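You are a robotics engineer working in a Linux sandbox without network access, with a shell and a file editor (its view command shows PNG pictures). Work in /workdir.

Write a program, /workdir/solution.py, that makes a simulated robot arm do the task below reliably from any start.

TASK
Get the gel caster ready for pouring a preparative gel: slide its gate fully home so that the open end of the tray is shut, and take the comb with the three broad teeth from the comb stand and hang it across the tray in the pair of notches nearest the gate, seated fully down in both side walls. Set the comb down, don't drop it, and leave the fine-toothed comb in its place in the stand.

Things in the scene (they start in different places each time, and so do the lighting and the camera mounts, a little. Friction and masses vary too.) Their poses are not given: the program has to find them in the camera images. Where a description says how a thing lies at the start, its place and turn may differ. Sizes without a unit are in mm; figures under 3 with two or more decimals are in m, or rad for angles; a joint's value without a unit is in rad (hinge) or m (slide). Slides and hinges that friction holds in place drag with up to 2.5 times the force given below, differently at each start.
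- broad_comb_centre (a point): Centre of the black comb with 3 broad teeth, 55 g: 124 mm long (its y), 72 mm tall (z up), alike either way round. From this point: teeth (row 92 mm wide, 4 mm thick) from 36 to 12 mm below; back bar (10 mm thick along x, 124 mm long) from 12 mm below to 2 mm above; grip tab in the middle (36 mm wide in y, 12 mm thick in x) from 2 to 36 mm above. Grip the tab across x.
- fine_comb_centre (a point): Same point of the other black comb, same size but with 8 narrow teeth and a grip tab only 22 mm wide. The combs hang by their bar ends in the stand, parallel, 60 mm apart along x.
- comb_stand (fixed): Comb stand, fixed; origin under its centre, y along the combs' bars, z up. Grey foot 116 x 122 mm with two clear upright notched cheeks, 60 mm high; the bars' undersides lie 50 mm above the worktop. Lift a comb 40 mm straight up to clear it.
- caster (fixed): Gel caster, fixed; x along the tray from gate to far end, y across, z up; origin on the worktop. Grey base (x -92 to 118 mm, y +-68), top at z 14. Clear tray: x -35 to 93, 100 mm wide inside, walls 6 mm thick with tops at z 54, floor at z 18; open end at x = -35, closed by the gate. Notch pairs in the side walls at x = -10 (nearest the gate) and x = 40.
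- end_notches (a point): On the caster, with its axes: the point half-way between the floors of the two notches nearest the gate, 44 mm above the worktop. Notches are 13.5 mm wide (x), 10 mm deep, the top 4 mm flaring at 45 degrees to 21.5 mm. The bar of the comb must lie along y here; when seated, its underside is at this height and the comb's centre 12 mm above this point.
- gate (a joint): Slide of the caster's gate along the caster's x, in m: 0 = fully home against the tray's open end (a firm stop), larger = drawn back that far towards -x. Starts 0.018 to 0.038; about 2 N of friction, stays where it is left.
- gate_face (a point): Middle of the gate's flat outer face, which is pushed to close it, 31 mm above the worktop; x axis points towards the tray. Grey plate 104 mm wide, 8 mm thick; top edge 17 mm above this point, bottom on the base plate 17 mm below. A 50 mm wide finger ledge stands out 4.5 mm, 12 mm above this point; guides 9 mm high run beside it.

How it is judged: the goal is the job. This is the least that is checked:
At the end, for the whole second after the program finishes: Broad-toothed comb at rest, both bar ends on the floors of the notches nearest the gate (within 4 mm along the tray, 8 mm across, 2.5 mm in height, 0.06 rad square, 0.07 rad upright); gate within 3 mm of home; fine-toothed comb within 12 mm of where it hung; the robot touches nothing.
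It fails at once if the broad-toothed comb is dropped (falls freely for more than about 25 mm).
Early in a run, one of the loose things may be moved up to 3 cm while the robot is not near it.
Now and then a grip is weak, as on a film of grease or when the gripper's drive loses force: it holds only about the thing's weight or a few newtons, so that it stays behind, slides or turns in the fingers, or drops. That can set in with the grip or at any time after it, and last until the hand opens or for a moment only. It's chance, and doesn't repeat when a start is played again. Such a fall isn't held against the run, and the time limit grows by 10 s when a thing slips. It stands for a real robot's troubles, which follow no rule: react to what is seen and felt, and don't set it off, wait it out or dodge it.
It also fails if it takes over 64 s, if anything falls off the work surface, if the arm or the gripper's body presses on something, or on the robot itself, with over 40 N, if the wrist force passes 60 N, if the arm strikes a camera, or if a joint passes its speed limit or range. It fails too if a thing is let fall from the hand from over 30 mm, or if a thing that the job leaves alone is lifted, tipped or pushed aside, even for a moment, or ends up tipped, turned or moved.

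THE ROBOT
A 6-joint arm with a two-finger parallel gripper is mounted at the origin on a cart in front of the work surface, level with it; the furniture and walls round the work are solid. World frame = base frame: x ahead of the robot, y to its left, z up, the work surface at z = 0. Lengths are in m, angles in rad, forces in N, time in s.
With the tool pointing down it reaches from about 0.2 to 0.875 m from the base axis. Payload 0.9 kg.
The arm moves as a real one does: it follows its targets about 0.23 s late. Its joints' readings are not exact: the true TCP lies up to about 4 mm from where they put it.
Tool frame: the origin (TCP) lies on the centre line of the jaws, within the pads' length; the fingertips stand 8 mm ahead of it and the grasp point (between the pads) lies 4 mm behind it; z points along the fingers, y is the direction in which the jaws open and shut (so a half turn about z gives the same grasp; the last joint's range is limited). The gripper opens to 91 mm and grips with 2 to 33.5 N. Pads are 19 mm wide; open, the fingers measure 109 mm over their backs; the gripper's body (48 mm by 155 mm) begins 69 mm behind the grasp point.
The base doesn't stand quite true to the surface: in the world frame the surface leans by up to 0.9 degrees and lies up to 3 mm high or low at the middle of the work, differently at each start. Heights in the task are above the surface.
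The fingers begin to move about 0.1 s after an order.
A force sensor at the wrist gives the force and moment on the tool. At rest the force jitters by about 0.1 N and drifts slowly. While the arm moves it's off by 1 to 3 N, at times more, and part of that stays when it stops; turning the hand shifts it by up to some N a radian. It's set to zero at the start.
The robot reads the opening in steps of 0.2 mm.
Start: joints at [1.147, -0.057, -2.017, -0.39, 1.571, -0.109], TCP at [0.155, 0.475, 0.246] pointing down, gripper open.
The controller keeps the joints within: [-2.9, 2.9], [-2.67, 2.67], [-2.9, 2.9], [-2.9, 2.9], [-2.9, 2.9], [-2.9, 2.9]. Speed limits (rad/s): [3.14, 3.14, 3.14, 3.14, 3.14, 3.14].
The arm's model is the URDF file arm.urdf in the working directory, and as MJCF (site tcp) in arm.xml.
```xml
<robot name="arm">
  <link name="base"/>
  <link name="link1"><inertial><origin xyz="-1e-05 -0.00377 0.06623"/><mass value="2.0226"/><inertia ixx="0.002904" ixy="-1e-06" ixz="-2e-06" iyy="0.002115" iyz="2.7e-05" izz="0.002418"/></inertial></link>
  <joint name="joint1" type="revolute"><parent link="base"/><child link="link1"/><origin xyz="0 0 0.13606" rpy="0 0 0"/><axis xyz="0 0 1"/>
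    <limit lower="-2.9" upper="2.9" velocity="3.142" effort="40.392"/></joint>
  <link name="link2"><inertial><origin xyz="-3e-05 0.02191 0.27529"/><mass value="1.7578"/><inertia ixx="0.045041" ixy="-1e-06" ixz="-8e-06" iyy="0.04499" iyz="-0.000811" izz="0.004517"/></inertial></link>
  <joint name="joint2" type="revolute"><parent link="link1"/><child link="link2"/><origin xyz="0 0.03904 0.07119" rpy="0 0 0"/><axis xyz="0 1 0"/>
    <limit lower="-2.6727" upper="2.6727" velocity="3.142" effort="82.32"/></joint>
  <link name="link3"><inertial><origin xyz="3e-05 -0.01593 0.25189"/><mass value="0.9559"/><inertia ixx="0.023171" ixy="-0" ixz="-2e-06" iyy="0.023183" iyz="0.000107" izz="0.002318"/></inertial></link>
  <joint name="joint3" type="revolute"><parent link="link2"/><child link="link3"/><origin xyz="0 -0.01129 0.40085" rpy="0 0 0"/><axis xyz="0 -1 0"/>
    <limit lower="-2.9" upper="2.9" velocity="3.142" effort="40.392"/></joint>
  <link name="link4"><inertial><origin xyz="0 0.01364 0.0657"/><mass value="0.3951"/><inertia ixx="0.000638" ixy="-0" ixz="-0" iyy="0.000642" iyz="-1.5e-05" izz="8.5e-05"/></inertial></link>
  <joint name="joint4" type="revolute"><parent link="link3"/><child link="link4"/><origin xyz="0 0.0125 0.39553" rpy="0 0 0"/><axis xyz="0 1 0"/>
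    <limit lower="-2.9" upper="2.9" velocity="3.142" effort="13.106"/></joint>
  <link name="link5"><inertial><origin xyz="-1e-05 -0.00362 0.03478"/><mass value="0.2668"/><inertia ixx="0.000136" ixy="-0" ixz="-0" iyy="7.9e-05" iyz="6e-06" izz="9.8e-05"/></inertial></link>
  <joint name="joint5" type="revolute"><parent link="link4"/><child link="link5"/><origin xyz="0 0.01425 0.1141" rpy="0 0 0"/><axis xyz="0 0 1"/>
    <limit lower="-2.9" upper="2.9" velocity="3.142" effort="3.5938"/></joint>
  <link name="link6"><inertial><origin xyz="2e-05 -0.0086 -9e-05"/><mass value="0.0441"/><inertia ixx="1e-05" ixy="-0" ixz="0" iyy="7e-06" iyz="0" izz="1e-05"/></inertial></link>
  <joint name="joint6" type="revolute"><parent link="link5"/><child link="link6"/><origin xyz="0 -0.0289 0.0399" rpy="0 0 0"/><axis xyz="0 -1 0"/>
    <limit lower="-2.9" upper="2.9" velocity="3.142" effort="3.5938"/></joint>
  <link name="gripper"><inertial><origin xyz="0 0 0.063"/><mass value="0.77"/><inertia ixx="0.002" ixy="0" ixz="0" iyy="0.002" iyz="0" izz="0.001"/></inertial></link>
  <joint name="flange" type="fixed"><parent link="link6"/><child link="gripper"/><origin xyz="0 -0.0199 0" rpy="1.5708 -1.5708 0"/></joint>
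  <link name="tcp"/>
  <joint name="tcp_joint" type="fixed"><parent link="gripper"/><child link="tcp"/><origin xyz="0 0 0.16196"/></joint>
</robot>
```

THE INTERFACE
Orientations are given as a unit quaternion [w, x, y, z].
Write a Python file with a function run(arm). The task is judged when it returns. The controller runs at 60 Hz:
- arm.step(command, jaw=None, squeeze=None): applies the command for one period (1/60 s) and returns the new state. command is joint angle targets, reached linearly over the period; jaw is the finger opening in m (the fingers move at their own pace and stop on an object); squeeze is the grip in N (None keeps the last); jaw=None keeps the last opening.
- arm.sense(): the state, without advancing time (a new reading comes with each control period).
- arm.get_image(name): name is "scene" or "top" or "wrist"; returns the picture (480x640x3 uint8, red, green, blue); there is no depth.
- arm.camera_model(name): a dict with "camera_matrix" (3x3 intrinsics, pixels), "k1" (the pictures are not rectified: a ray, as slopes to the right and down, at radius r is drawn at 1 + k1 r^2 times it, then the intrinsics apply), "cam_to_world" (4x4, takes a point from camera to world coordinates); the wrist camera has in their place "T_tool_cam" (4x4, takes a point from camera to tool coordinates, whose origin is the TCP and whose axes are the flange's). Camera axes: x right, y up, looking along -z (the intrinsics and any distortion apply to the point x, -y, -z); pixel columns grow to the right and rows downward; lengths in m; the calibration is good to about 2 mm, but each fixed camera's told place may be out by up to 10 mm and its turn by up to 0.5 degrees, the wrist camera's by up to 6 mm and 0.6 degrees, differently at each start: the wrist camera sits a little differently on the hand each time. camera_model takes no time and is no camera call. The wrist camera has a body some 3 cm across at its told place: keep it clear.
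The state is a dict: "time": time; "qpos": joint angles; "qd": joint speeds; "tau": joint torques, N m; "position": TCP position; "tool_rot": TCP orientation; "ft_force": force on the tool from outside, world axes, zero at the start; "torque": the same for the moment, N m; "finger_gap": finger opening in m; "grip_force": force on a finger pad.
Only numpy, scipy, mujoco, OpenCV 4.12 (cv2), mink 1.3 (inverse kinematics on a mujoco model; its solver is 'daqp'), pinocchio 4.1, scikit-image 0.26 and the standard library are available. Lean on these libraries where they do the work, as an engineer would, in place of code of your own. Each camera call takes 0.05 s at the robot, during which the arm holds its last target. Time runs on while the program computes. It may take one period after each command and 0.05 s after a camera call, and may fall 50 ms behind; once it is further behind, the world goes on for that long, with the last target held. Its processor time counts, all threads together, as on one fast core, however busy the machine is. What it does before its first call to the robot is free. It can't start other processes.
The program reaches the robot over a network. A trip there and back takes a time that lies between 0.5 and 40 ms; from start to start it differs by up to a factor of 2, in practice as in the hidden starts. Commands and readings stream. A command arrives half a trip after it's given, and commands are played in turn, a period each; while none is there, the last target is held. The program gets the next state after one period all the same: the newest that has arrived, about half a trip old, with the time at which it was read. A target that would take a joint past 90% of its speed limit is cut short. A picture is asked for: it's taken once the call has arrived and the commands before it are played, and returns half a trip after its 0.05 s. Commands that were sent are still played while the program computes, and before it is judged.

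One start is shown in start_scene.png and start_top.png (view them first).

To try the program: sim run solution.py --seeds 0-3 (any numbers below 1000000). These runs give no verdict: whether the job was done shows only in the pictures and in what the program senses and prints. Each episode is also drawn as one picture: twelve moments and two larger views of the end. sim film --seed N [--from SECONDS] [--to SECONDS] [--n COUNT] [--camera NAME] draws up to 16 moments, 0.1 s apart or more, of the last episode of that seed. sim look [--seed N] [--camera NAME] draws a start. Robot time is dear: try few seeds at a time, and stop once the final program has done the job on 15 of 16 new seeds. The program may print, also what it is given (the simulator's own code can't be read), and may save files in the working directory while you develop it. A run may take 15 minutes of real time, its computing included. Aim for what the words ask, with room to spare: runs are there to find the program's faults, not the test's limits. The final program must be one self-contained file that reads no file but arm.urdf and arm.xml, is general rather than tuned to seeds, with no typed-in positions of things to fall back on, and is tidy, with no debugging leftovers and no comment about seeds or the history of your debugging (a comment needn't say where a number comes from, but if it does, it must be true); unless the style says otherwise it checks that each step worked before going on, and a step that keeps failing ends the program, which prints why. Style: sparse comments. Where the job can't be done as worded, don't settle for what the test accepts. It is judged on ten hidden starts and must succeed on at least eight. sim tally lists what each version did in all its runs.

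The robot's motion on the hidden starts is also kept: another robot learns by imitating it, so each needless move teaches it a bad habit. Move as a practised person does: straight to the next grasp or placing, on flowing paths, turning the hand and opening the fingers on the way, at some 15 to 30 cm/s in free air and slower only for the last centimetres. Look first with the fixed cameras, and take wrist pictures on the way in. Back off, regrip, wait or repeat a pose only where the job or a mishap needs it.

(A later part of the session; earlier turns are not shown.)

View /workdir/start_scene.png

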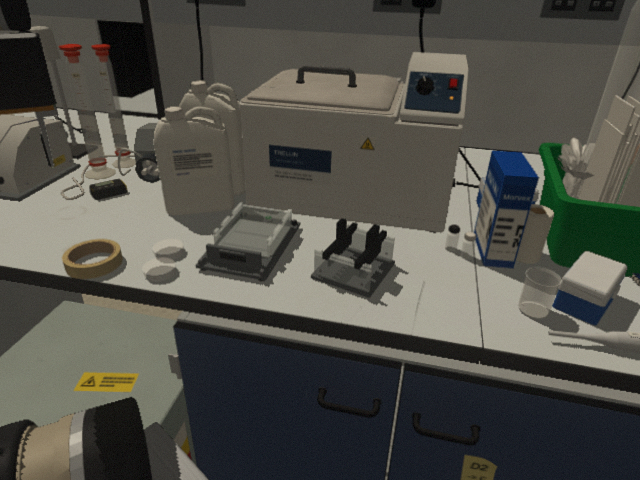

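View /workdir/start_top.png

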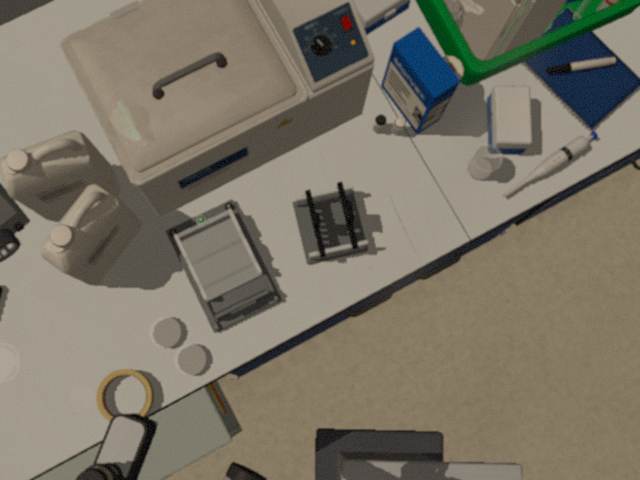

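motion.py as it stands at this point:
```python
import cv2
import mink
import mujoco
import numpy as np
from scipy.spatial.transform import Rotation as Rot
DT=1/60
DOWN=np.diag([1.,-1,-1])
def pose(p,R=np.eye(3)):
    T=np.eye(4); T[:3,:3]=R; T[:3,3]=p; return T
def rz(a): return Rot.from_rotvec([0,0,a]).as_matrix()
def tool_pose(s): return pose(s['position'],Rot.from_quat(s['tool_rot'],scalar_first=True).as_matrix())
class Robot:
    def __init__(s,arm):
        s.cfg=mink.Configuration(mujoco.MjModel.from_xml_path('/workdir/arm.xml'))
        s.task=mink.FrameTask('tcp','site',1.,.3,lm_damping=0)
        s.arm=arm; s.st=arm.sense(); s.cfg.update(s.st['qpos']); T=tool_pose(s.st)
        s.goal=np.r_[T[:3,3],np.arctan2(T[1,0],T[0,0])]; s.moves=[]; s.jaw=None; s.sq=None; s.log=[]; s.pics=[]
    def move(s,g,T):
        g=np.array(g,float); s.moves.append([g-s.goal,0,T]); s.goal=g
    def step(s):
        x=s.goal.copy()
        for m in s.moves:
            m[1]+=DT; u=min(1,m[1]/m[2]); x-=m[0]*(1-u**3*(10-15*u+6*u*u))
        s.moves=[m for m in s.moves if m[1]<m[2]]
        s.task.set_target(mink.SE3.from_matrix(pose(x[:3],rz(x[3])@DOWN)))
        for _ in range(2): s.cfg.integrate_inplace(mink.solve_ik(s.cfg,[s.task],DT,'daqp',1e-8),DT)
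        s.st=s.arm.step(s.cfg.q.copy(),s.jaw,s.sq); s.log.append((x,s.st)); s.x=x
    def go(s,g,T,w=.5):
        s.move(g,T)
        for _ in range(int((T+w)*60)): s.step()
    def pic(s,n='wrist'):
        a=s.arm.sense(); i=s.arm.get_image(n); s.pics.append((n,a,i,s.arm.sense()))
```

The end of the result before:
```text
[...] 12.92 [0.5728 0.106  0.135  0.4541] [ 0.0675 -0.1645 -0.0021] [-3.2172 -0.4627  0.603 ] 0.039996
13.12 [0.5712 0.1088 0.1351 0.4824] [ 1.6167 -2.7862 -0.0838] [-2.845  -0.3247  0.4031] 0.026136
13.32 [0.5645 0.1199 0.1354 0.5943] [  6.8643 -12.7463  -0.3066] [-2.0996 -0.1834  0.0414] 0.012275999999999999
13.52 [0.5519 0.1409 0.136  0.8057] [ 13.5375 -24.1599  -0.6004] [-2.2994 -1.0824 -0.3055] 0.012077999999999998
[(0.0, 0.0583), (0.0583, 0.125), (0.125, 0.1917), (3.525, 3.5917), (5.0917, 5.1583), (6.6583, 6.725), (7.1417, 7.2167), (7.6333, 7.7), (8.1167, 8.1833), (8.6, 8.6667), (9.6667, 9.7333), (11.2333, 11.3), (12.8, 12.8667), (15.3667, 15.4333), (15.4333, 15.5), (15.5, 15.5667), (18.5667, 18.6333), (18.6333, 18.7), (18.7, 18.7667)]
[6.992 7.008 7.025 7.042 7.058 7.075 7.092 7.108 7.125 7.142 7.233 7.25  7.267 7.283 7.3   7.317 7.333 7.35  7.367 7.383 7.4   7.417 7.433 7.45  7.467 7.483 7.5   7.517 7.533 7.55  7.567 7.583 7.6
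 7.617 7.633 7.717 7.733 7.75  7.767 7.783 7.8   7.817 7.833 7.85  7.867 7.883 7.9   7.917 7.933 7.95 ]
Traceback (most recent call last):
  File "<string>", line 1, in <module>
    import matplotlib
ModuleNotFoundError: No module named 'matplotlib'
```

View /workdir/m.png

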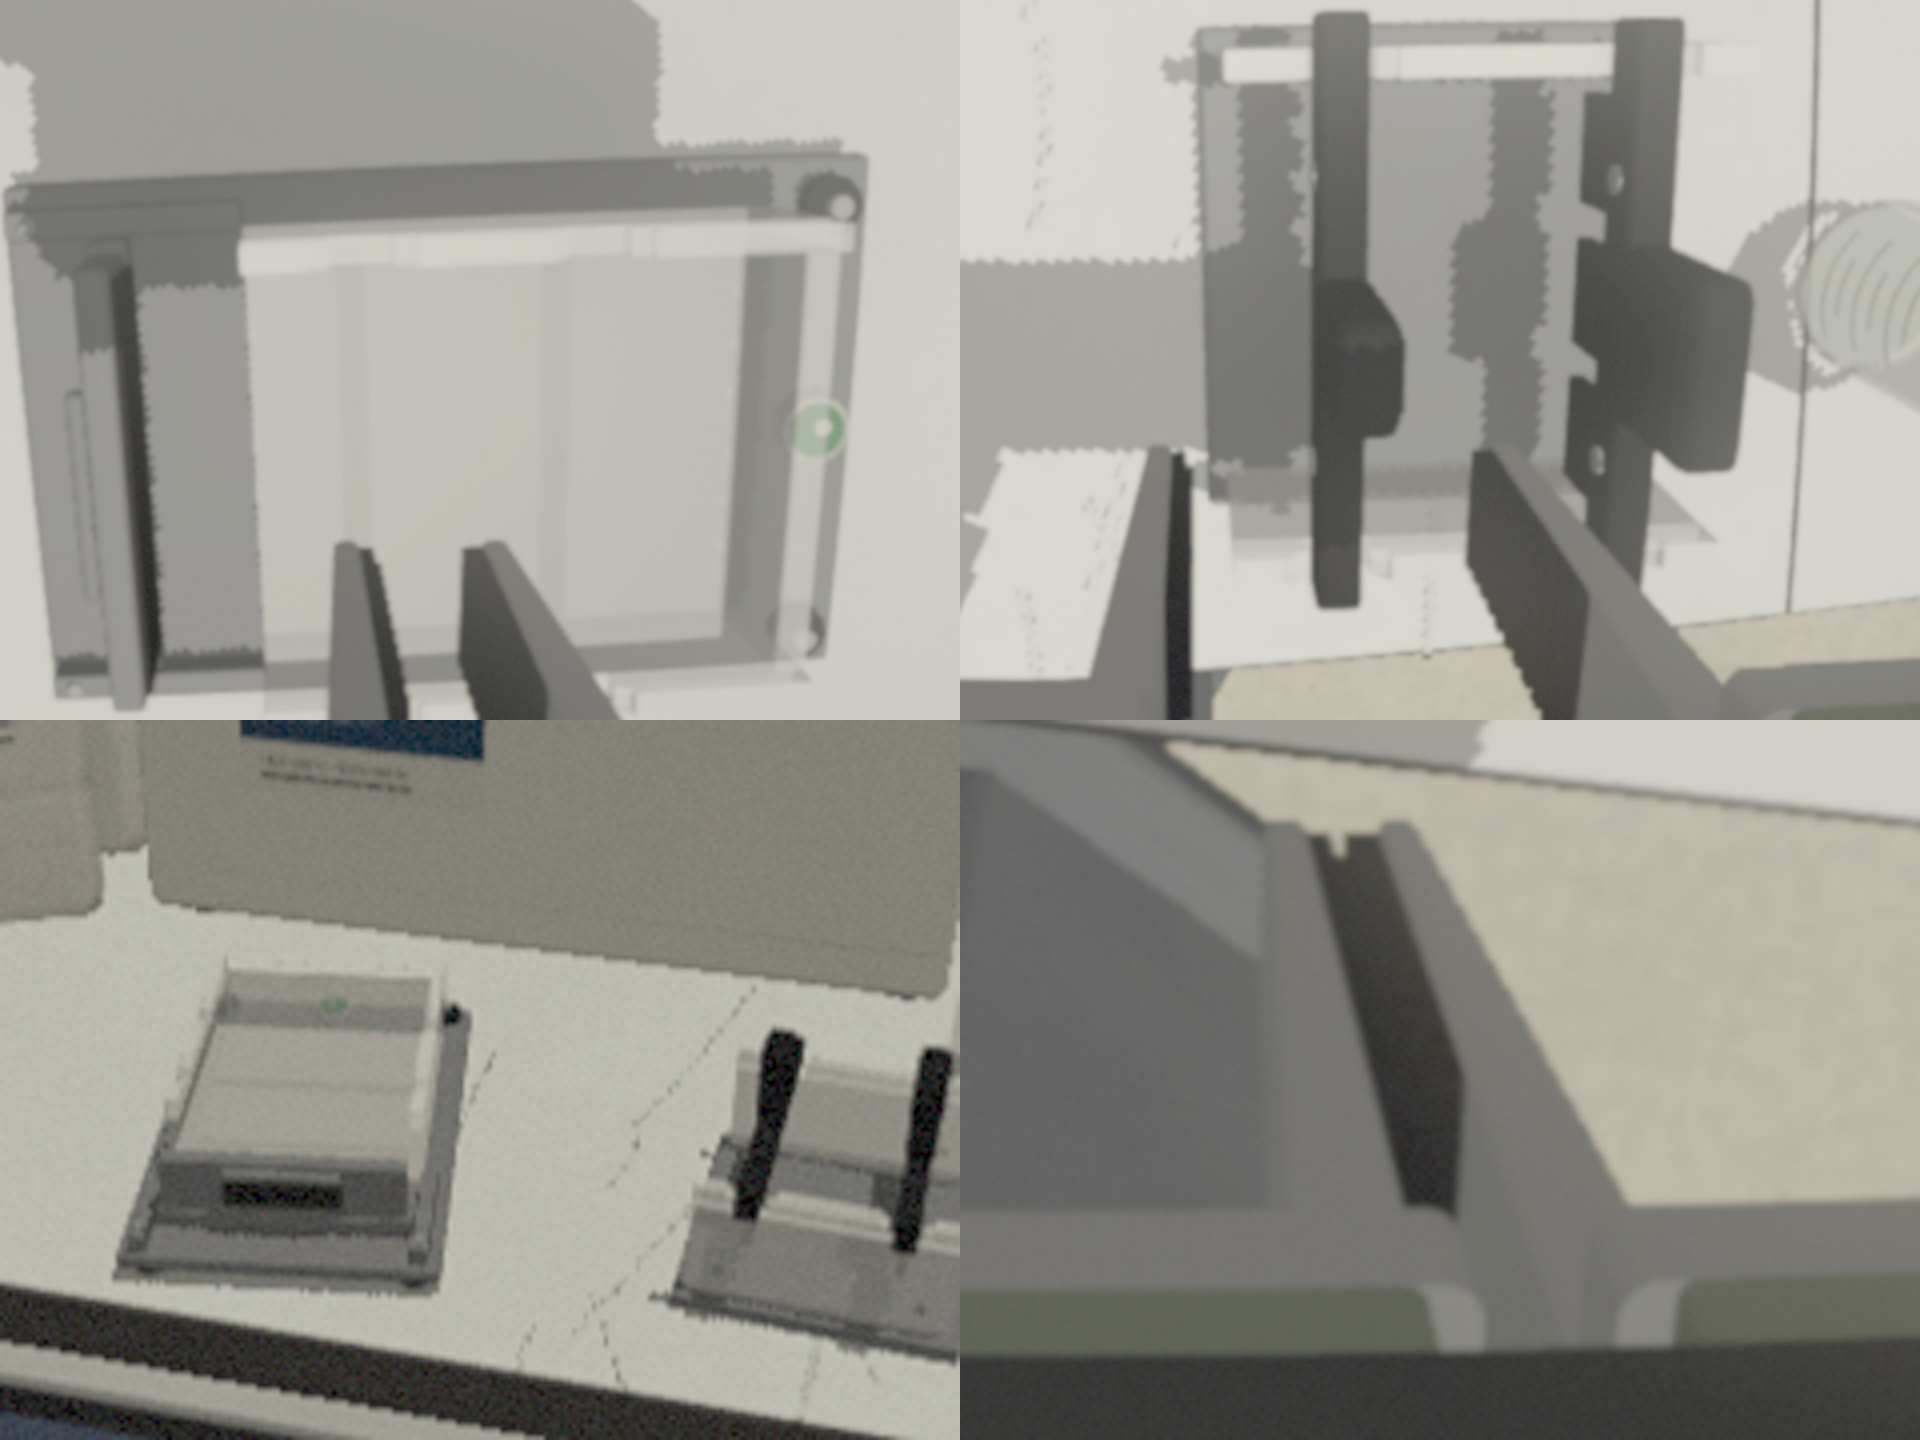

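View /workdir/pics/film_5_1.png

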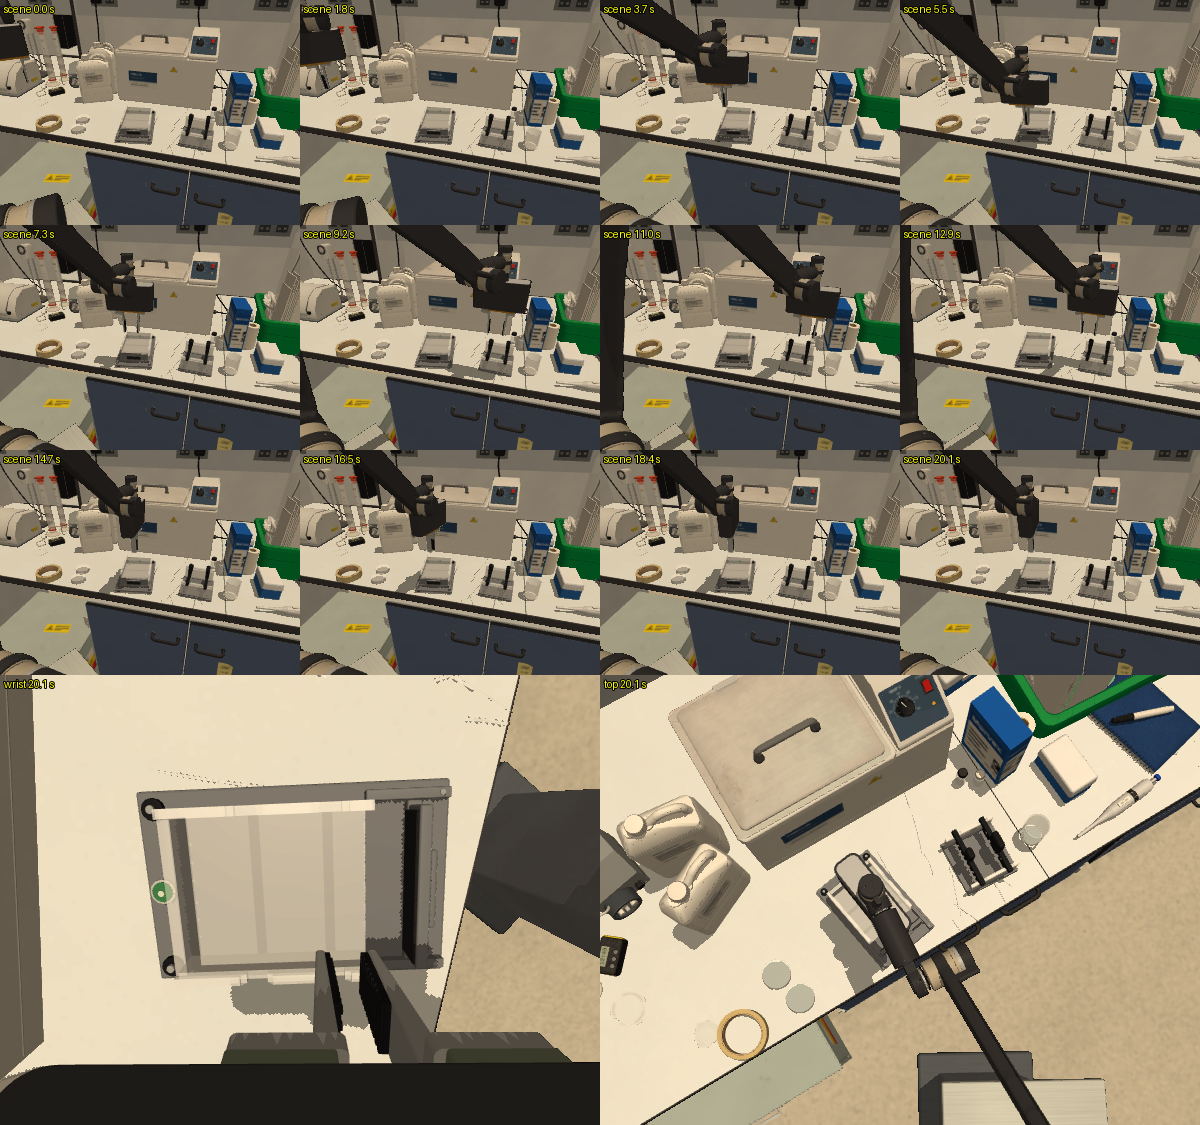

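```bash
cd /workdir; cat > vis.py <<'E'
from itertools import product

import cv2
import numpy as np
from scipy.spatial.transform import Rotation

MM = 1e-3


def pose(position=(0, 0, 0), rotvec=(0, 0, 0)):
    T = np.eye(4)
    T[:3, :3] = cv2.Rodrigues(np.array(rotvec, float))[0]
    T[:3, 3] = position
    return T


def apply(T, points):
    return np.asarray(points) @ T[:3, :3].T + T[:3, 3]


def offset(reference, T):
    """Position and rotation vector of T in the reference frame."""
    D = np.linalg.solve(reference, T)
    return np.r_[D[:3, 3], Rotation.from_matrix(D[:3, :3]).as_rotvec()]


def unit(v):
    return v / (np.linalg.norm(v, axis=-1, keepdims=True) + 1e-12)


class Shape:
    """Dark boxes (x0, x1, y0, y1, z0, z1, edge radius) and lines (from, to, brighter side), in mm."""

    def __init__(self, boxes=(), lines=(), spacing=3):
        self.boxes = np.reshape([b[:6] for b in boxes], (-1, 3, 2)) * MM
        rims, marks = [], []
        for box in boxes:
            span, radius = np.reshape(box[:6], (3, 2)), box[6]
            for k, i, j in product(range(3), (-1, 1), (-1, 1)):
                along, u, v = np.roll(np.eye(3), -k, axis=0) * [[1], [i], [j]]
                half = np.ptp(span, axis=1) / 2 - radius
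                middle = span.mean(1) + (u + v) * half
                for p in self.spread(middle - along * half, middle + along * half, spacing):
                    rims.append([p, along, u, v, [radius * MM] * 3])
        for a, b, bright in np.array(lines, float):
            marks += [[p, unit(b - a), bright] for p in self.spread(a, b, spacing)]
        self.rims = np.reshape(rims, (-1, 5, 3))
        self.marks = np.reshape(marks, (-1, 3, 3))

    @staticmethod
    def spread(a, b, spacing):
        n = max(2, round(np.linalg.norm(b - a) / spacing))
        return (a + np.outer((np.arange(n) + 0.5) / n, b - a)) * MM

    def covers(self, eye, points, depth=np.inf):
        """Which rays from the eye through the points meet a box, within depth times their length."""
        rays = (points - eye + 1e-12).T[:, None]
        a, b = (self.boxes.T - eye[:, None])[..., None] / rays
        enter, leave = np.minimum(a, b).max(0), np.maximum(a, b).min(0)
        return ((enter < leave) & (leave > 0) & (enter < depth)).any(0)

    def edges(self, eye):
        """Rows of (point, tangent, brighter side) that show from the eye."""
        p, _, u, v, _ = self.rims.transpose(1, 0, 2)
        grazing = ((eye - p) * u).sum(1) * ((eye - p) * v).sum(1) < 0
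        p, along, u, v, radius = self.rims[grazing].transpose(1, 0, 2)
        out = unit(np.cross(along, eye - p))
        out *= np.sign((out * (u + v)).sum(1, keepdims=True))
        p = p + radius * out
        outline = np.stack([p, along, out], 1)[~self.covers(eye, p + out * (MM + radius / 2))]
        return np.concatenate([outline, self.marks])


def comb_shape(teeth, gap, tab):
    pitch = (92 + gap) / teeth
    starts = -46 + pitch * np.arange(teeth)
    return Shape([(-5, 5, -62, 62, -12, 2, 1), (-6, 6, -tab / 2, tab / 2, -1, 36, 3)]
                 + [(-2, 2, y, y + pitch - gap, -36, -12, 0) for y in starts])


def caster_shape():
    lines = [((x, -46, 18), (x, 46, 18), (side, 0, 0))
             for x, side in ((-35, 1), (-13, -1), (-7, 1), (37, -1), (43, 1), (87, -1))]
    for s in (-1, 1):
        lines.append(((-33, 50 * s, 18), (85, 50 * s, 18), (0, -s, 0)))
        for (a, b), (y, side) in product(((-34, -22), (2, 28), (52, 90)), ((50, s), (56, -s))):
            lines.append(((a, y * s, 54), (b, y * s, 54), (0, side, 0)))
    return Shape([(-92, 118, -68, 68, 4, 14, 1)], lines, spacing=4)


def hand_shape(gap):
    """Generous bounds of the fingers and the gripper's body, for what they hide."""
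    g = gap / MM / 2
    return [(-11, 11, g - 1, g + 9, -70, 9, 0), (-11, 11, -g - 9, -g + 1, -70, 9, 0), (-26, 26, -80, 80, -110, -69, 0)]


BROAD, FINE, CASTER = comb_shape(3, 7, 36), comb_shape(8, 4, 22), caster_shape()


class View:
    def __init__(self, image, model, camera, hiders=()):
        self.image, self.camera, self.hiders = image, camera, list(hiders)
        self.K, self.k1 = np.asarray(model["camera_matrix"]), model["k1"]
        grey = cv2.cvtColor(image, cv2.COLOR_RGB2GRAY).astype(np.float32)
        self.grey = cv2.GaussianBlur(grey, (0, 0), 0.7)
        log = np.log(cv2.GaussianBlur(grey, (0, 0), 1.3) + 10)
        gx, gy = (cv2.Sobel(log, -1, i, 1 - i, scale=1 / 8) for i in (1, 0))
        size = cv2.magnitude(gx, gy) + 0.02
        self.slope = gx / size, gy / size

    def project(self, points):
        c = (points - self.camera[:3, 3]) @ self.camera[:3, :3]
        ray = c[..., :2] / c[..., 2:] * (-1, 1)
        ray *= 1 + self.k1 * np.minimum((ray ** 2).sum(-1, keepdims=True), 1.5)
        return ray * np.diag(self.K)[:2] + self.K[:2, 2]

    def outline(self, shape, T, hiders=()):
        """Visible edge points of a shape, their pixels and image normals towards the brighter side."""
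        eye = self.camera[:3, 3]
        p, along, bright = shape.edges(apply(np.linalg.inv(T), eye)).transpose(1, 0, 2)
        uv, ahead, aside = self.project(apply(T, [p, p + MM * along, p + MM * bright]))
        normal = unit(ahead - uv)[:, ::-1] * (1, -1)
        normal *= np.sign((normal * (aside - uv)).sum(1, keepdims=True))
        keep = ((uv > 4) & (uv < np.array(self.grey.shape[::-1]) - 5)).all(1)
        for other, where in [*self.hiders, *hiders]:
            back = np.linalg.inv(where)
            keep &= ~other.covers(apply(back, eye), apply(back @ T, p))
        return p[keep], uv[keep], normal[keep]

    def agreement(self, uv, normal):
        gx, gy = (sample(g, uv) for g in self.slope)
        return gx * normal[:, 0] + gy * normal[:, 1]

    def search(self, shape, guesses, reach, hiders=()):
        """Best of the guessed poses, each slid across the line of sight by up to reach."""
        best, found = -np.inf, guesses[0]
        for T in guesses:
            p, uv, normal = self.outline(shape, T, hiders)
            if len(p) < 20:
                continue
            scale = (self.camera[:3, 3] - apply(T, p.mean(0))) @ self.camera[:3, 2] / self.K[0, 0]
            n = int(reach / scale / 2)
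            shifts = 2 * np.mgrid[-n:n + 1, -n:n + 1].reshape(2, -1).T.astype(np.float32)
            thin = slice(None, None, 1 + len(p) // 200)
            scores = self.agreement(uv[thin].astype(np.float32) + shifts[:, None], normal[thin]).mean(1)
            if scores.max() > best:
                best = scores.max()
                found = pose(self.camera[:3, :2] @ (shifts[scores.argmax()] * (scale, -scale))) @ T
        return found

    def snap(self, uv, normal, reach):
        """Nearest clear dark-to-bright step along each normal, and how clear it is (0 to 1)."""
        steps = np.arange(-reach - 2, reach + 3)
        line = uv[:, None] + steps[:, None] * normal[:, None]
        tangent = normal[:, None, ::-1] * (1, -1)
        profile = np.mean([sample(self.grey, line + k * tangent) for k in (-1.5, 0, 1.5)], 0)
        rise = profile[:, 2:] - profile[:, :-2]
        left, mid, right = rise[:, :-2], rise[:, 1:-1], rise[:, 2:]
        contrast = np.maximum(mid - 1, 0) / (profile[:, 2:-2] + 10) * ((mid >= left) & (mid > right))
        clarity = contrast / (contrast + 0.04)
        k = (clarity * np.exp(-0.5 * (steps[2:-2] / reach) ** 2)).argmax(1)
        at = np.arange(len(uv)), k
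        fraction = 0.5 * (right[at] - left[at]) / np.maximum(2 * mid[at] - left[at] - right[at], 1e-3)
        return uv + (k - reach + np.clip(fraction, -0.5, 0.5))[:, None] * normal, clarity[at]

    def fit(self, shape, T, prior, sigma, hiders=()):
        """Pull the pose onto the picture's edges; also gives the share of the outline that was found."""
        x, support = offset(prior, T), 0.0
        for reach in (5, 3, 2, 2):
            p, uv, normal = self.outline(shape, T, hiders)
            if len(p) < 20:
                return T, 0.0
            edge, clarity = self.snap(uv, normal, reach)
            nudged = [apply(prior @ pose(y[:3], y[3:]), p) for y in x + 1e-5 * np.eye(6)]
            J = ((self.project(np.array(nudged)) - uv) * normal).sum(2) / 1e-5
            miss, step = ((edge - uv) * normal).sum(1), np.zeros(6)
            for width in (reach / 2, reach / 3, reach / 4):
                JW = J * clarity / (1 + ((miss - step @ J) / width) ** 2) / 4
                step = np.linalg.solve(JW @ J.T + np.diag(sigma ** -2), JW @ miss - x / sigma ** 2)
            x = x + step
            T = prior @ pose(x[:3], x[3:])
            support = np.mean((clarity > 0.15) & (np.abs(miss - step @ J) < 1.2))
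        return T, support


def sample(image, uv):
    return cv2.remap(image, uv.astype(np.float32), None, cv2.INTER_LINEAR)


def scan(view, shape, height, yaws, level, count=3):
    """Likeliest poses of a shape standing anywhere in reach; level is the height of its main edges."""
    cell = 0.003
    xs, ys = np.arange(0.15, 0.9, cell), np.arange(-0.6, 0.8, cell)
    return xs
E
cat > t1.py <<'E'
from vis import *
import pickle,glob,time
from motion import tool_pose
np.set_printoptions(precision=2,suppress=True,linewidth=200)
inv=np.linalg.inv
def draw(v,items,s=2):
    im=cv2.resize((255*(v.image[...,::-1]/255.)**.7).astype('uint8'),None,fx=s,fy=s,interpolation=cv2.INTER_CUBIC)
    for sh,T in items:
        p,uv,n=v.outline(sh,T)
        if not len(p): continue
        e,c=v.snap(uv,n,2); ok=(c>.15)&(np.linalg.norm(e-uv,axis=1)<1.2)
        for q,o in zip(uv,ok): cv2.circle(im,tuple(np.round(((q+.5)*s-.5)*16).astype(int)),20,(0,255,0) if o else (0,0,255),-1,cv2.LINE_AA,4)
    return im
C0={223:(.544,.223,.454),289:(.475,.289,.663),325:(.454,.325,.593)}
S0={223:(.478,.37,-.908),289:(.586,.079,-1.117),325:(.532,.169,-.908)}
def toolat(p):
    a,b=tool_pose(p[1]),tool_pose(p[3]); f=1-.05/(p[3]['time']-p[1]['time']); d=offset(a,b)*f
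    return a@pose(d[:3],d[3:])
if __name__=='__main__':
  from scipy.optimize import least_squares
  out={}
  for k,c in C0.items():
    M,P,L=pickle.load(open(f'data/p1_{k}.pkl','rb')); prior=pose((c[0],c[1],0),(0,0,c[2])); obs=[]; ims=[]
    for i in (3,4,5,13,16):
        t0=time.time(); tool=toolat(P[i]); v=View(P[i][2],M['wrist'],tool@M['wrist']['T_tool_cam'],[(Shape(hand_shape(P[i][1]['finger_gap']),spacing=999),tool)])
        T=v.search(CASTER,[prior@pose(rotvec=(0,0,a)) for a in (-.04,0,.04)],.025)
        T,s=v.fit(CASTER,T,prior,np.array([.02,.02,.006,.012,.012,.1]))
        print(k,i,offset(prior,T)*1000,round(s,2),round(time.time()-t0,3)); ims.append(draw(v,[(CASTER,T)])[:800,250:1200])
        p,uv,n=v.outline(CASTER,T); e,cl=v.snap(uv,n,2); g=cl>.15; obs.append((v,tool,p[g],e[g],n[g]))
    def res(x):
        r=[]
        for v,tool,p,e,n in obs:
            v.camera=tool@M['wrist']['T_tool_cam']@pose(x[6:9],x[9:]); r.append(((v.project(apply(prior@pose(x[:3],x[3:6]),p))-e)*n).sum(1))
        return np.r_[np.concatenate(r),x[6:9]/.004,x[2]/.004]
    r=least_squares(res,np.r_[offset(prior,T),np.zeros(6)],loss='soft_l1',f_scale=.5,x_scale=1e-3); print('BA',r.x*1000,np.median(abs(r.fun)))
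    out[k]=(prior@pose(r.x[:3],r.x[3:6]),M['wrist']['T_tool_cam']@pose(r.x[6:9],r.x[9:]))
    cv2.imwrite(f'm{k}.png',np.vstack([np.hstack(ims[1:3]),np.hstack(ims[3:5])]))
  pickle.dump(out,open('data/ba.pkl','wb'))
E
OMP_NUM_THREADS=1 python t1.py
```

View /workdir/m325.png

```text
223 3 [-10.4    6.35  -2.39   3.46  -0.13 -12.38] 0.73 0.032
223 4 [-10.03   6.7   -2.05   1.01  -6.1  -12.25] 0.73 0.044
223 5 [-10.24   6.68  -2.22   2.01  -4.8  -12.61] 0.66 0.031
223 13 [ -4.39   3.73  -2.1    6.66  -6.91 -12.97] 0.69 0.031
223 16 [-7.52  9.22 -1.2   4.69  5.69 17.54] 0.42 0.024
BA [ -6.01   7.75  -1.52  10.06  -5.95 -13.06   0.62   2.95   2.11   2.96   6.6   -0.57] 0.623074353263086
289 3 [-4.68 -6.09  0.42 10.95  1.67 43.67] 0.7 0.022
289 4 [-4.33 -6.65  0.77 11.37  0.12 41.48] 0.73 0.021
289 5 [-4.72 -6.81  0.37 12.09  1.82 43.36] 0.68 0.026
289 13 [ -6.68 -14.84  -0.79   3.93   4.74  45.1 ] 0.69 0.026
289 16 [ 2.38 -9.02 -0.21 11.09  0.19 42.83] 0.7 0.023
BA [ -2.18 -11.86  -0.12   9.59   9.09  33.28   3.21   1.89   0.54   3.51  -4.43 -11.36] 0.5538997275106894
325 3 [ 4.1  12.16 -2.25 -0.22 -4.13 -0.12] 0.87 0.021
325 4 [ 4.42 11.7  -2.2  -1.33 -4.87  0.2 ] 0.78 0.024
325 5 [ 3.81 11.71 -1.7  -1.06 -5.31 -0.31] 0.82 0.033
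325 13 [ 3.55 10.69 -1.52 -5.29 -8.98 -0.16] 0.73 0.026
325 16 [  4.91  10.31  -1.27  -3.66 -14.42  -0.55] 0.76 0.02
BA [  4.22  10.42  -0.65  -6.07 -15.    -7.76   0.02  -1.12   1.06   3.22  -2.25  -8.42] 0.46980101532616336
```

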